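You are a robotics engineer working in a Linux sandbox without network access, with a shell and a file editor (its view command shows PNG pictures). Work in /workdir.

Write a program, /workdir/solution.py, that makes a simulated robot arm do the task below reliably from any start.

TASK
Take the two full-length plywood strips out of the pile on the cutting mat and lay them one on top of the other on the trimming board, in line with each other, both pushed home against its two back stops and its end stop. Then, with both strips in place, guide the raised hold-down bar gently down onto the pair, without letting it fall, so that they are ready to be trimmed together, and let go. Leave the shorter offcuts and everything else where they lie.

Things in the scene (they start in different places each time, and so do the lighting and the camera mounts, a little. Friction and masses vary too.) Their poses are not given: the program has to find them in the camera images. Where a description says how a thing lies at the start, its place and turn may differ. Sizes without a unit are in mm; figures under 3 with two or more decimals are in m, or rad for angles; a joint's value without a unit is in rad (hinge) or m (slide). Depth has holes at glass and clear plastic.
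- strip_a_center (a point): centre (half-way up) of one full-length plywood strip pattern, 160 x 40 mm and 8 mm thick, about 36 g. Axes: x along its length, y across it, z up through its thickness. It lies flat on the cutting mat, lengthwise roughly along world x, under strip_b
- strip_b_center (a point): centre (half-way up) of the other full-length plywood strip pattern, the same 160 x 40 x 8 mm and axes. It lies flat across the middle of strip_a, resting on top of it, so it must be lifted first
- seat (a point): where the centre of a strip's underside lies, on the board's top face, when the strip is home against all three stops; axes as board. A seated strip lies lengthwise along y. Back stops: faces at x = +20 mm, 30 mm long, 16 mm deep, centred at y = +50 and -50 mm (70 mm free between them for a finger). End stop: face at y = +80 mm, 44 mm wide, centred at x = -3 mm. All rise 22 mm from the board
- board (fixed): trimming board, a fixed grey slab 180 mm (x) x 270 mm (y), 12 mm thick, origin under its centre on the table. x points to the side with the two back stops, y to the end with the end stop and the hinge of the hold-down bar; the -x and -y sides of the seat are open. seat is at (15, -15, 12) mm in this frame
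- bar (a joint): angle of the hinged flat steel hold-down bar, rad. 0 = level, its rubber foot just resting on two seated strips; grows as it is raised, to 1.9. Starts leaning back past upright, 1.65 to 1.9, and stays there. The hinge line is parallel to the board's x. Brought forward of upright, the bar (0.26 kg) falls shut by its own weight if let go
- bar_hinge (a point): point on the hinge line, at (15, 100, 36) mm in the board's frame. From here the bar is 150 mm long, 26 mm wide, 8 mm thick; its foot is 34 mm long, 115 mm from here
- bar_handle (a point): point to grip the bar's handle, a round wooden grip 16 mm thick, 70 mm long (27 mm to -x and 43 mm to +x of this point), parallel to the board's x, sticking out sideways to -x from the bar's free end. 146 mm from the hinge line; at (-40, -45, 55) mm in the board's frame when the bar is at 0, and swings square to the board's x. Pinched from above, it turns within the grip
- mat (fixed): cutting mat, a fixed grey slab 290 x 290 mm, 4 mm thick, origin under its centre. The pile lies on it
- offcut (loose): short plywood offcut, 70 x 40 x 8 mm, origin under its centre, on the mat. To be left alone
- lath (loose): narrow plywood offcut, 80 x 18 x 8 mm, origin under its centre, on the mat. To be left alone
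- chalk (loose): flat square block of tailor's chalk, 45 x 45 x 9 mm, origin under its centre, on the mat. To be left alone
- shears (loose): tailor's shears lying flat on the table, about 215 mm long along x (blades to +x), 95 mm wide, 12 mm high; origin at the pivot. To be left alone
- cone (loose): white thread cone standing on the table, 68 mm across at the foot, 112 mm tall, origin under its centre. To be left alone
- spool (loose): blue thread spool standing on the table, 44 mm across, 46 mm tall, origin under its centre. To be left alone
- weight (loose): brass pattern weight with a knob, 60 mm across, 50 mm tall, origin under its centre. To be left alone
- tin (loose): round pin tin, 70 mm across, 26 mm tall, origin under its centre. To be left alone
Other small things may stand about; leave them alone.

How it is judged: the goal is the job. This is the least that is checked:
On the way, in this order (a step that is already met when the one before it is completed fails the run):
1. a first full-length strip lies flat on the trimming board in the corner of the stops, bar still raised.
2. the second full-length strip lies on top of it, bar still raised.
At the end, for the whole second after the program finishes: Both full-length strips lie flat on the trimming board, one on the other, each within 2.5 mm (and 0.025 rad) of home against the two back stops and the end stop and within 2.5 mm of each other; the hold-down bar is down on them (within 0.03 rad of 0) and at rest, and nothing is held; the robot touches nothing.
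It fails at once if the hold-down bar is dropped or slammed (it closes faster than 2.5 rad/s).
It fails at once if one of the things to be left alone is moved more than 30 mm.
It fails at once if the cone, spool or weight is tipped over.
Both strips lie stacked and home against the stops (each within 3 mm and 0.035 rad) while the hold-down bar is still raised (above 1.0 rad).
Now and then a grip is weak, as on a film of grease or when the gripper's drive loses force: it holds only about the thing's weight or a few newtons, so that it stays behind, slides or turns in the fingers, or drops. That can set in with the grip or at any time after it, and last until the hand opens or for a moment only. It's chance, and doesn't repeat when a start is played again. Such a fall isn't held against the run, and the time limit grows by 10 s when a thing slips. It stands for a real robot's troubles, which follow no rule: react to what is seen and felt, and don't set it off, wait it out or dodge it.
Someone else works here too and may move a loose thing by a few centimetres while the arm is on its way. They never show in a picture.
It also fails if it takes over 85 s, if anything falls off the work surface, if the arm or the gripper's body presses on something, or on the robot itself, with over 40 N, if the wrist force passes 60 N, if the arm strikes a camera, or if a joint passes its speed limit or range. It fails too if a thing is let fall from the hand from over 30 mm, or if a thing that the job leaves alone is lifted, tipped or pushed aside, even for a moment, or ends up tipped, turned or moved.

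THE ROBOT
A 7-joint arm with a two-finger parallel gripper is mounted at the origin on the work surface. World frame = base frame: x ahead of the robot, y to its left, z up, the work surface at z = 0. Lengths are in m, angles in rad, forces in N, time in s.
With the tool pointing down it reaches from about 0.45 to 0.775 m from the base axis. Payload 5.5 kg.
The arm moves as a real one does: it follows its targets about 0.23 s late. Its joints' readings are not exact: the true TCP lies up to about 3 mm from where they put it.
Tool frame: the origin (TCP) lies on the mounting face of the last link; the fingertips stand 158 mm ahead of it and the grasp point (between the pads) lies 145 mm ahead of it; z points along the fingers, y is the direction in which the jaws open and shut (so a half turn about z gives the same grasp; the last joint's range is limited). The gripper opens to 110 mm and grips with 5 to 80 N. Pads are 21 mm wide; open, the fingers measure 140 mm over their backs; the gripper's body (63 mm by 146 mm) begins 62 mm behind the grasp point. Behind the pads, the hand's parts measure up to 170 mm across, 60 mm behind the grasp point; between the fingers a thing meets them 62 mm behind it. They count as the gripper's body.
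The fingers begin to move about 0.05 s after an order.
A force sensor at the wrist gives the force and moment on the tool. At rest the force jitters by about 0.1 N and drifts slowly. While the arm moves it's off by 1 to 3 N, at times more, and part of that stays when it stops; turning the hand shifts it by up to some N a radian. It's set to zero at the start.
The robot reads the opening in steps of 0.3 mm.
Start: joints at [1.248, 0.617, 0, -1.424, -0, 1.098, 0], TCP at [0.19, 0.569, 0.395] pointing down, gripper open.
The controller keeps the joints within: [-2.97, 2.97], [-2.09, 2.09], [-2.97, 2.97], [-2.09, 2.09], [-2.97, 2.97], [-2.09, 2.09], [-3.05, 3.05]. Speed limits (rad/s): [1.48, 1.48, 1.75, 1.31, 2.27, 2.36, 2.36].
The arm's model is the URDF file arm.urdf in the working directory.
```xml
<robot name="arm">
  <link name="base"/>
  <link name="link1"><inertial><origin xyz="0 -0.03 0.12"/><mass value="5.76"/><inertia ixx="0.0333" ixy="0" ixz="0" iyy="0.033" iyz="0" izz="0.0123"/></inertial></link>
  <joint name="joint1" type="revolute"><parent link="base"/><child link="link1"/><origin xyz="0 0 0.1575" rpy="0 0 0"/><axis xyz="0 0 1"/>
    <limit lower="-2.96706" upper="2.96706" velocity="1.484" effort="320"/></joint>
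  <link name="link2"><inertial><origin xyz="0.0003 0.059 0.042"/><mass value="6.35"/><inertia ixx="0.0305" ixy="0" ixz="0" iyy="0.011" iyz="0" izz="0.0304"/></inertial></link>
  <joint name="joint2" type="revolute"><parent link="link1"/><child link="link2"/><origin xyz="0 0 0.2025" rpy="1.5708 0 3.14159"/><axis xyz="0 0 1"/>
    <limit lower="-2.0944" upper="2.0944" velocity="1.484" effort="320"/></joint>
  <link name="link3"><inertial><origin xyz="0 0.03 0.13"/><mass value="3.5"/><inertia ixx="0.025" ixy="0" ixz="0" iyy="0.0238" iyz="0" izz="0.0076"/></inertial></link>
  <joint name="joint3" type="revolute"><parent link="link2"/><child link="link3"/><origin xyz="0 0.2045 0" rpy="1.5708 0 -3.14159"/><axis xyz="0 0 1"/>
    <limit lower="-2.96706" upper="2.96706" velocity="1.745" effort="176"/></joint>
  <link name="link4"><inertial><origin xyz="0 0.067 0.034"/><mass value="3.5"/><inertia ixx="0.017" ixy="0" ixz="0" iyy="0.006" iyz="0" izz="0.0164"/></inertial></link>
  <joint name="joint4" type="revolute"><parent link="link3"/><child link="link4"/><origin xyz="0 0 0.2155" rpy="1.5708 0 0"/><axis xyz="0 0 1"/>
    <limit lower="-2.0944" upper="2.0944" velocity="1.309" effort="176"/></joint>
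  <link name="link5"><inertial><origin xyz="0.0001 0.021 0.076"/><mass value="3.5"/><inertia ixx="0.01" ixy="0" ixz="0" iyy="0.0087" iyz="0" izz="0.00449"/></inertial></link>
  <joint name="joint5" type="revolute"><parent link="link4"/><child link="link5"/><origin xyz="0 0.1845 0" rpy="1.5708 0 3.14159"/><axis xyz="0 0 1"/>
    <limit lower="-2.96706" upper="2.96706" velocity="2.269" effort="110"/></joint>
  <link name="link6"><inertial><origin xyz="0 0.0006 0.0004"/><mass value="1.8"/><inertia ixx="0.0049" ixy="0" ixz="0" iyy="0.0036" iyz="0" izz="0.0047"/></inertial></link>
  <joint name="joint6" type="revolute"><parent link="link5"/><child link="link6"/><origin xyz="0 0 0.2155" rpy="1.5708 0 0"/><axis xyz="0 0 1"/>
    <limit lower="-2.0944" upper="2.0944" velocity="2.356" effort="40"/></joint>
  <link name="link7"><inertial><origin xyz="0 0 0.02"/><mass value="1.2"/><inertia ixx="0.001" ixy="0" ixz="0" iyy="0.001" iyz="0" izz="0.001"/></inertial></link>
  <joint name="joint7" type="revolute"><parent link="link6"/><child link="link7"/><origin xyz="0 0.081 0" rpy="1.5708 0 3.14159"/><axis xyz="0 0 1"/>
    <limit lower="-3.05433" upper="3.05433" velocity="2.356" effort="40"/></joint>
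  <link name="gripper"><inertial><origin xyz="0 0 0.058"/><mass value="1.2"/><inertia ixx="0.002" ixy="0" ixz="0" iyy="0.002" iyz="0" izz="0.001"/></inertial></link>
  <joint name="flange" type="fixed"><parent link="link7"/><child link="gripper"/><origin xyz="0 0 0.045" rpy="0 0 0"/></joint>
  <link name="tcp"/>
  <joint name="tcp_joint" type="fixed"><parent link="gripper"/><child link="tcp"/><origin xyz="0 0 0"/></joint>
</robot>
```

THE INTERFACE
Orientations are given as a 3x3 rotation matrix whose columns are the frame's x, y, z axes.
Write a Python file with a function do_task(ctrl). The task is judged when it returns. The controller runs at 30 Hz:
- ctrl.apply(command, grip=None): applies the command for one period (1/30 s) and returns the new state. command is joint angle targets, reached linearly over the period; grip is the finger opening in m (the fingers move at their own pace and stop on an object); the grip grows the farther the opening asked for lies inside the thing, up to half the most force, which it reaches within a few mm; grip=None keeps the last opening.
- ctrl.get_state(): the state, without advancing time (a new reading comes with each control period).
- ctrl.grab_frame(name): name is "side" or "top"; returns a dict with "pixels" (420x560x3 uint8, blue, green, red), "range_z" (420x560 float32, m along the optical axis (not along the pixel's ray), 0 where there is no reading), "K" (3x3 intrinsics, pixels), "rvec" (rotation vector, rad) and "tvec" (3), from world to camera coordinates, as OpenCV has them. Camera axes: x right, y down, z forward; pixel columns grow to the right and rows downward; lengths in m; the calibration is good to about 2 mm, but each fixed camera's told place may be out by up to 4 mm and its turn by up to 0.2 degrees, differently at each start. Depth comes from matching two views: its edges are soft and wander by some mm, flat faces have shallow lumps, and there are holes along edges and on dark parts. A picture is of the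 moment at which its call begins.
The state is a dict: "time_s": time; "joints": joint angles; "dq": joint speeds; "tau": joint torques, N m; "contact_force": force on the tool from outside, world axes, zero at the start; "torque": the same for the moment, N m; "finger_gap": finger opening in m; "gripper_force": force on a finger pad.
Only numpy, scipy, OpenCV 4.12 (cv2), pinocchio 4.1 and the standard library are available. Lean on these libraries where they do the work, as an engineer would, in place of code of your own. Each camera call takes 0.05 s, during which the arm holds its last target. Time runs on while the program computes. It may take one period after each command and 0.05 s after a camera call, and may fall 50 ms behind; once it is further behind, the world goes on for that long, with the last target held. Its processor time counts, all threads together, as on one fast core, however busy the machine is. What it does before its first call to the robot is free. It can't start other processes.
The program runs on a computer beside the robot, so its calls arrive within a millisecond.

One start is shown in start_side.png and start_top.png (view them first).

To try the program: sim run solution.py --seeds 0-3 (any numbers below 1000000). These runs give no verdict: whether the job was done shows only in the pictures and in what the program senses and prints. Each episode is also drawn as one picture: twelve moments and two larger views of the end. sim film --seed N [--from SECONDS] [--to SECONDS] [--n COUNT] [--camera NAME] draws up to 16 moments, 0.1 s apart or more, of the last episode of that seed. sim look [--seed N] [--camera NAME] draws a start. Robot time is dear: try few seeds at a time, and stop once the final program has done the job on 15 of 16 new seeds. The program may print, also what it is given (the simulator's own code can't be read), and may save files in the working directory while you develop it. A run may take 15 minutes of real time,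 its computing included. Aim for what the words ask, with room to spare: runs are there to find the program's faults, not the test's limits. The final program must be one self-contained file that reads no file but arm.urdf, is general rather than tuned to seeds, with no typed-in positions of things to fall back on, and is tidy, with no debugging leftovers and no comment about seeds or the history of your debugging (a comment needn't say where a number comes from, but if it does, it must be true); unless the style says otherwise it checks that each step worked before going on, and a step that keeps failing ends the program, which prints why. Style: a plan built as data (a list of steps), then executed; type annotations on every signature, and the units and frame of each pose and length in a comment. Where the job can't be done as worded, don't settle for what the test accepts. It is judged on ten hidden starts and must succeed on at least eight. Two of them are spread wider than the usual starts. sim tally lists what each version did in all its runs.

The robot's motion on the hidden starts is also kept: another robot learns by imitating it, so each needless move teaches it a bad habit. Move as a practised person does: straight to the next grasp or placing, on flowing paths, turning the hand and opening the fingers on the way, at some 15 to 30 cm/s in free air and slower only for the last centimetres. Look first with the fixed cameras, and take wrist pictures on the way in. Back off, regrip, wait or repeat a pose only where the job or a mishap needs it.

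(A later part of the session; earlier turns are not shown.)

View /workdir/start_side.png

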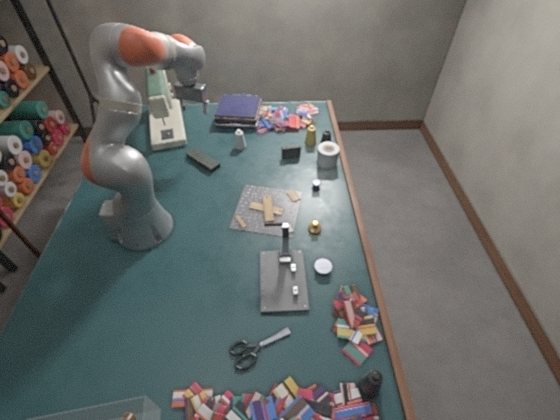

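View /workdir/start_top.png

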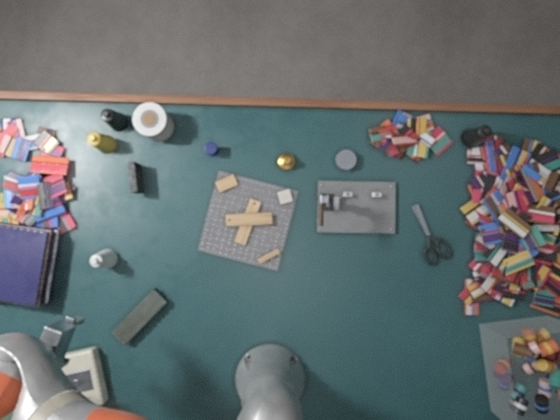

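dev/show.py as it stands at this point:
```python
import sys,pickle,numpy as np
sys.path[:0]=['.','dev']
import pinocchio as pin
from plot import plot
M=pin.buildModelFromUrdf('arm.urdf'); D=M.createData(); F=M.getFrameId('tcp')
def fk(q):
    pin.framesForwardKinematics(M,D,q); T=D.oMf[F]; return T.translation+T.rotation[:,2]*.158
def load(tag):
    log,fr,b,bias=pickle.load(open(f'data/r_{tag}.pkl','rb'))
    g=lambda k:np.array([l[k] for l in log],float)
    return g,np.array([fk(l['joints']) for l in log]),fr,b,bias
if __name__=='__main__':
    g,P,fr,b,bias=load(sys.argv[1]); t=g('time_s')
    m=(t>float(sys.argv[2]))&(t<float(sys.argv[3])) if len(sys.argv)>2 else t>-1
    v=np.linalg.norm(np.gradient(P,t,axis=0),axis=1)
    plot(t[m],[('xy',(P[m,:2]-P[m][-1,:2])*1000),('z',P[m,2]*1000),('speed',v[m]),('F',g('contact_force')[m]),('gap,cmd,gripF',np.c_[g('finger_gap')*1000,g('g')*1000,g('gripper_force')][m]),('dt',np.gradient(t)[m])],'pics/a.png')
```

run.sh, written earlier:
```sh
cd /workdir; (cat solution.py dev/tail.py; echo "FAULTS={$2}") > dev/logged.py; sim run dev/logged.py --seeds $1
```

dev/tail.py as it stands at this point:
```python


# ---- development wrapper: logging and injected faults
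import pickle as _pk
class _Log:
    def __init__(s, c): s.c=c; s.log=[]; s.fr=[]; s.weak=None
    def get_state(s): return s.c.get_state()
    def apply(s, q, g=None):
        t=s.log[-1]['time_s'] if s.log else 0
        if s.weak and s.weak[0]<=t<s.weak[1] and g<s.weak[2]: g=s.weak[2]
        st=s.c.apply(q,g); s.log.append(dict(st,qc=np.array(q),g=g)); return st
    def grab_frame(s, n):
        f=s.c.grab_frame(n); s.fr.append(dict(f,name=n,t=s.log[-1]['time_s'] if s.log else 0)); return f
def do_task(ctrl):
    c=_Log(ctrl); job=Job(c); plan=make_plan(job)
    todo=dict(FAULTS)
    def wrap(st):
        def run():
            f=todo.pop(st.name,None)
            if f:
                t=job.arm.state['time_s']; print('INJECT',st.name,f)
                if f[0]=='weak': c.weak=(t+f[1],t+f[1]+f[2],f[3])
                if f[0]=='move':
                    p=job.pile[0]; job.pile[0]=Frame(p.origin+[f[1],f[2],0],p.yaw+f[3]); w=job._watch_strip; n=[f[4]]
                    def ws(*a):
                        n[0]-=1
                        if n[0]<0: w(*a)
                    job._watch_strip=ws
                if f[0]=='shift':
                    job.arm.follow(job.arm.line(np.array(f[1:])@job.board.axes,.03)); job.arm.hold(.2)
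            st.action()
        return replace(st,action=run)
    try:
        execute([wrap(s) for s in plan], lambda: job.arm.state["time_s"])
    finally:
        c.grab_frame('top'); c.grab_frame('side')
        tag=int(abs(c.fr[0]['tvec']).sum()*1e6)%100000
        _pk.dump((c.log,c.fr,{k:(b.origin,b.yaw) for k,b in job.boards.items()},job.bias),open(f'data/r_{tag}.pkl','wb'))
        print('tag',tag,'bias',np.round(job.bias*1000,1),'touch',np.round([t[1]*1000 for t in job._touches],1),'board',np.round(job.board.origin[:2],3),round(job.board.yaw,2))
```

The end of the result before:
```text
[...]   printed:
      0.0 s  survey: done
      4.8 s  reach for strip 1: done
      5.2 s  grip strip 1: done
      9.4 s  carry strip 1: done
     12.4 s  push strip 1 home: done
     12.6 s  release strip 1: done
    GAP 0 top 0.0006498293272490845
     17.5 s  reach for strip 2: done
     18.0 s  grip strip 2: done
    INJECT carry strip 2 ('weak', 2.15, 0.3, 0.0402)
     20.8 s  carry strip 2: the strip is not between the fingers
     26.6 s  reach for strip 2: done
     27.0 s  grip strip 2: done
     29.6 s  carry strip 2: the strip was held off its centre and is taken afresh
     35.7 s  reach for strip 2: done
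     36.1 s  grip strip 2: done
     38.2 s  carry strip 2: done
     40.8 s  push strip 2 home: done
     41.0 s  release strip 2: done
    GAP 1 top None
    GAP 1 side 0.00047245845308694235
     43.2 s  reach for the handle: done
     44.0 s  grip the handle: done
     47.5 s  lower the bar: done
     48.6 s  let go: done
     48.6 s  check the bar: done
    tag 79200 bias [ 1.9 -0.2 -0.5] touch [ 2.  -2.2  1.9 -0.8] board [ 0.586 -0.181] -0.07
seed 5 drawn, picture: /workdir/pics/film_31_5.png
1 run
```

```bash
cd /workdir; python3 - <<'E'
s=open('dev/tail.py').read()
s=s.replace("""                if f[0]=='shift':""","""                if f[0]=='plant':
                    a=job.arm; p=job.board.to_world([f[1],f[2],f[3]+.001])+job.bias
                    a.follow(job._transfer(np.r_[p,a.nearest_yaw(job.board.yaw+np.pi/2,p),0,0],((.014,.02),),True)); a.hold(.3)
                    a.grip_rule=None; a.move_fingers(.042,.05); a.hold(.2); a.follow(a.line(.06*UP,.2)); raise Setback('planted','reach for strip '+st.name[-1])
                if f[0]=='lean':
                    a=job.arm; a.follow(a.timed(np.array([a.pose,a.pose+[0,0,.004,0,0,0],a.pose+[0,0,.0035,0,0,f[1]]]),.05)); a.hold(.2)
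                if f[0]=='shift':""")
open('dev/tail.py','w').write(s)
E
sh dev/run.sh 7 "'grip strip 1':('lean',.28),'carry strip 2':('plant',-.122,-.02,.013)"; python3 dev/show.py 73915 6 48; sh dev/run.sh 8 "'grip strip 2':('lean',-.28),'push strip 1 home':('weak',1.2,.4,.042)" | grep -v done
```

View /workdir/pics/a.png

```text
seed 7: ran (52.31 s, 0.17 s of it while the program computed)
  peaks (forces smoothed over 0.04 s; joint_speed as a share of its limit): {'wrist_N': 24.0, 'joint_speed': 0.71}
  printed:
      0.0 s  survey: done
      5.2 s  reach for strip 1: done
    INJECT grip strip 1 ('lean', 0.28)
      6.9 s  grip strip 1: done
     10.6 s  carry strip 1: done
     13.6 s  push strip 1 home: done
     13.8 s  release strip 1: done
    GAP 0 top 0.0002433637827612431
     18.3 s  reach for strip 2: done
     18.7 s  grip strip 2: done
    INJECT carry strip 2 ('plant', -0.122, -0.02, 0.013)
     23.6 s  carry strip 2: planted
     31.7 s  reach for strip 2: the strip had to be pulled clear first
     38.2 s  reach for strip 2: done
     38.7 s  grip strip 2: done
     41.0 s  carry strip 2: done
     43.6 s  push strip 2 home: done
     43.8 s  release strip 2: done
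    GAP 1 top -0.00014700317765175248
     46.1 s  reach for the handle: done
     46.8 s  grip the handle: done
     49.8 s  lower the bar: done
     50.9 s  let go: done
     50.9 s  check the bar: done
    tag 73915 bias [ 0.8 -0.3 -0.6] touch [ 0.9 -2.2  1.1 -0.1] board [ 0.57  -0.214] -0.08
seed 7 drawn, picture: /workdir/pics/film_32_7.png
1 run
seed 8: ran (41.2 s, 0.08 s of it while the program computed)
  peaks (forces smoothed over 0.04 s; joint_speed as a share of its limit): {'wrist_N': 18.72, 'joint_speed': 0.71}
  printed:
    INJECT push strip 1 home ('weak', 1.2, 0.4, 0.042)
    GAP 0 top 0.004099852905215331
     13.4 s  reach for strip 2: strip 1 is not home
    GAP 0 top -0.0005288156451039302
    INJECT grip strip 2 ('lean', -0.28)
    GAP 1 top 0.00012319904644173167
    tag 25835 bias [ 0.6 -0.1 -0.6] touch [0.4 0.9 0.6 0.4] board [0.522 0.241] 0.08
seed 8 drawn, picture: /workdir/pics/film_33_8.png
1 run
```

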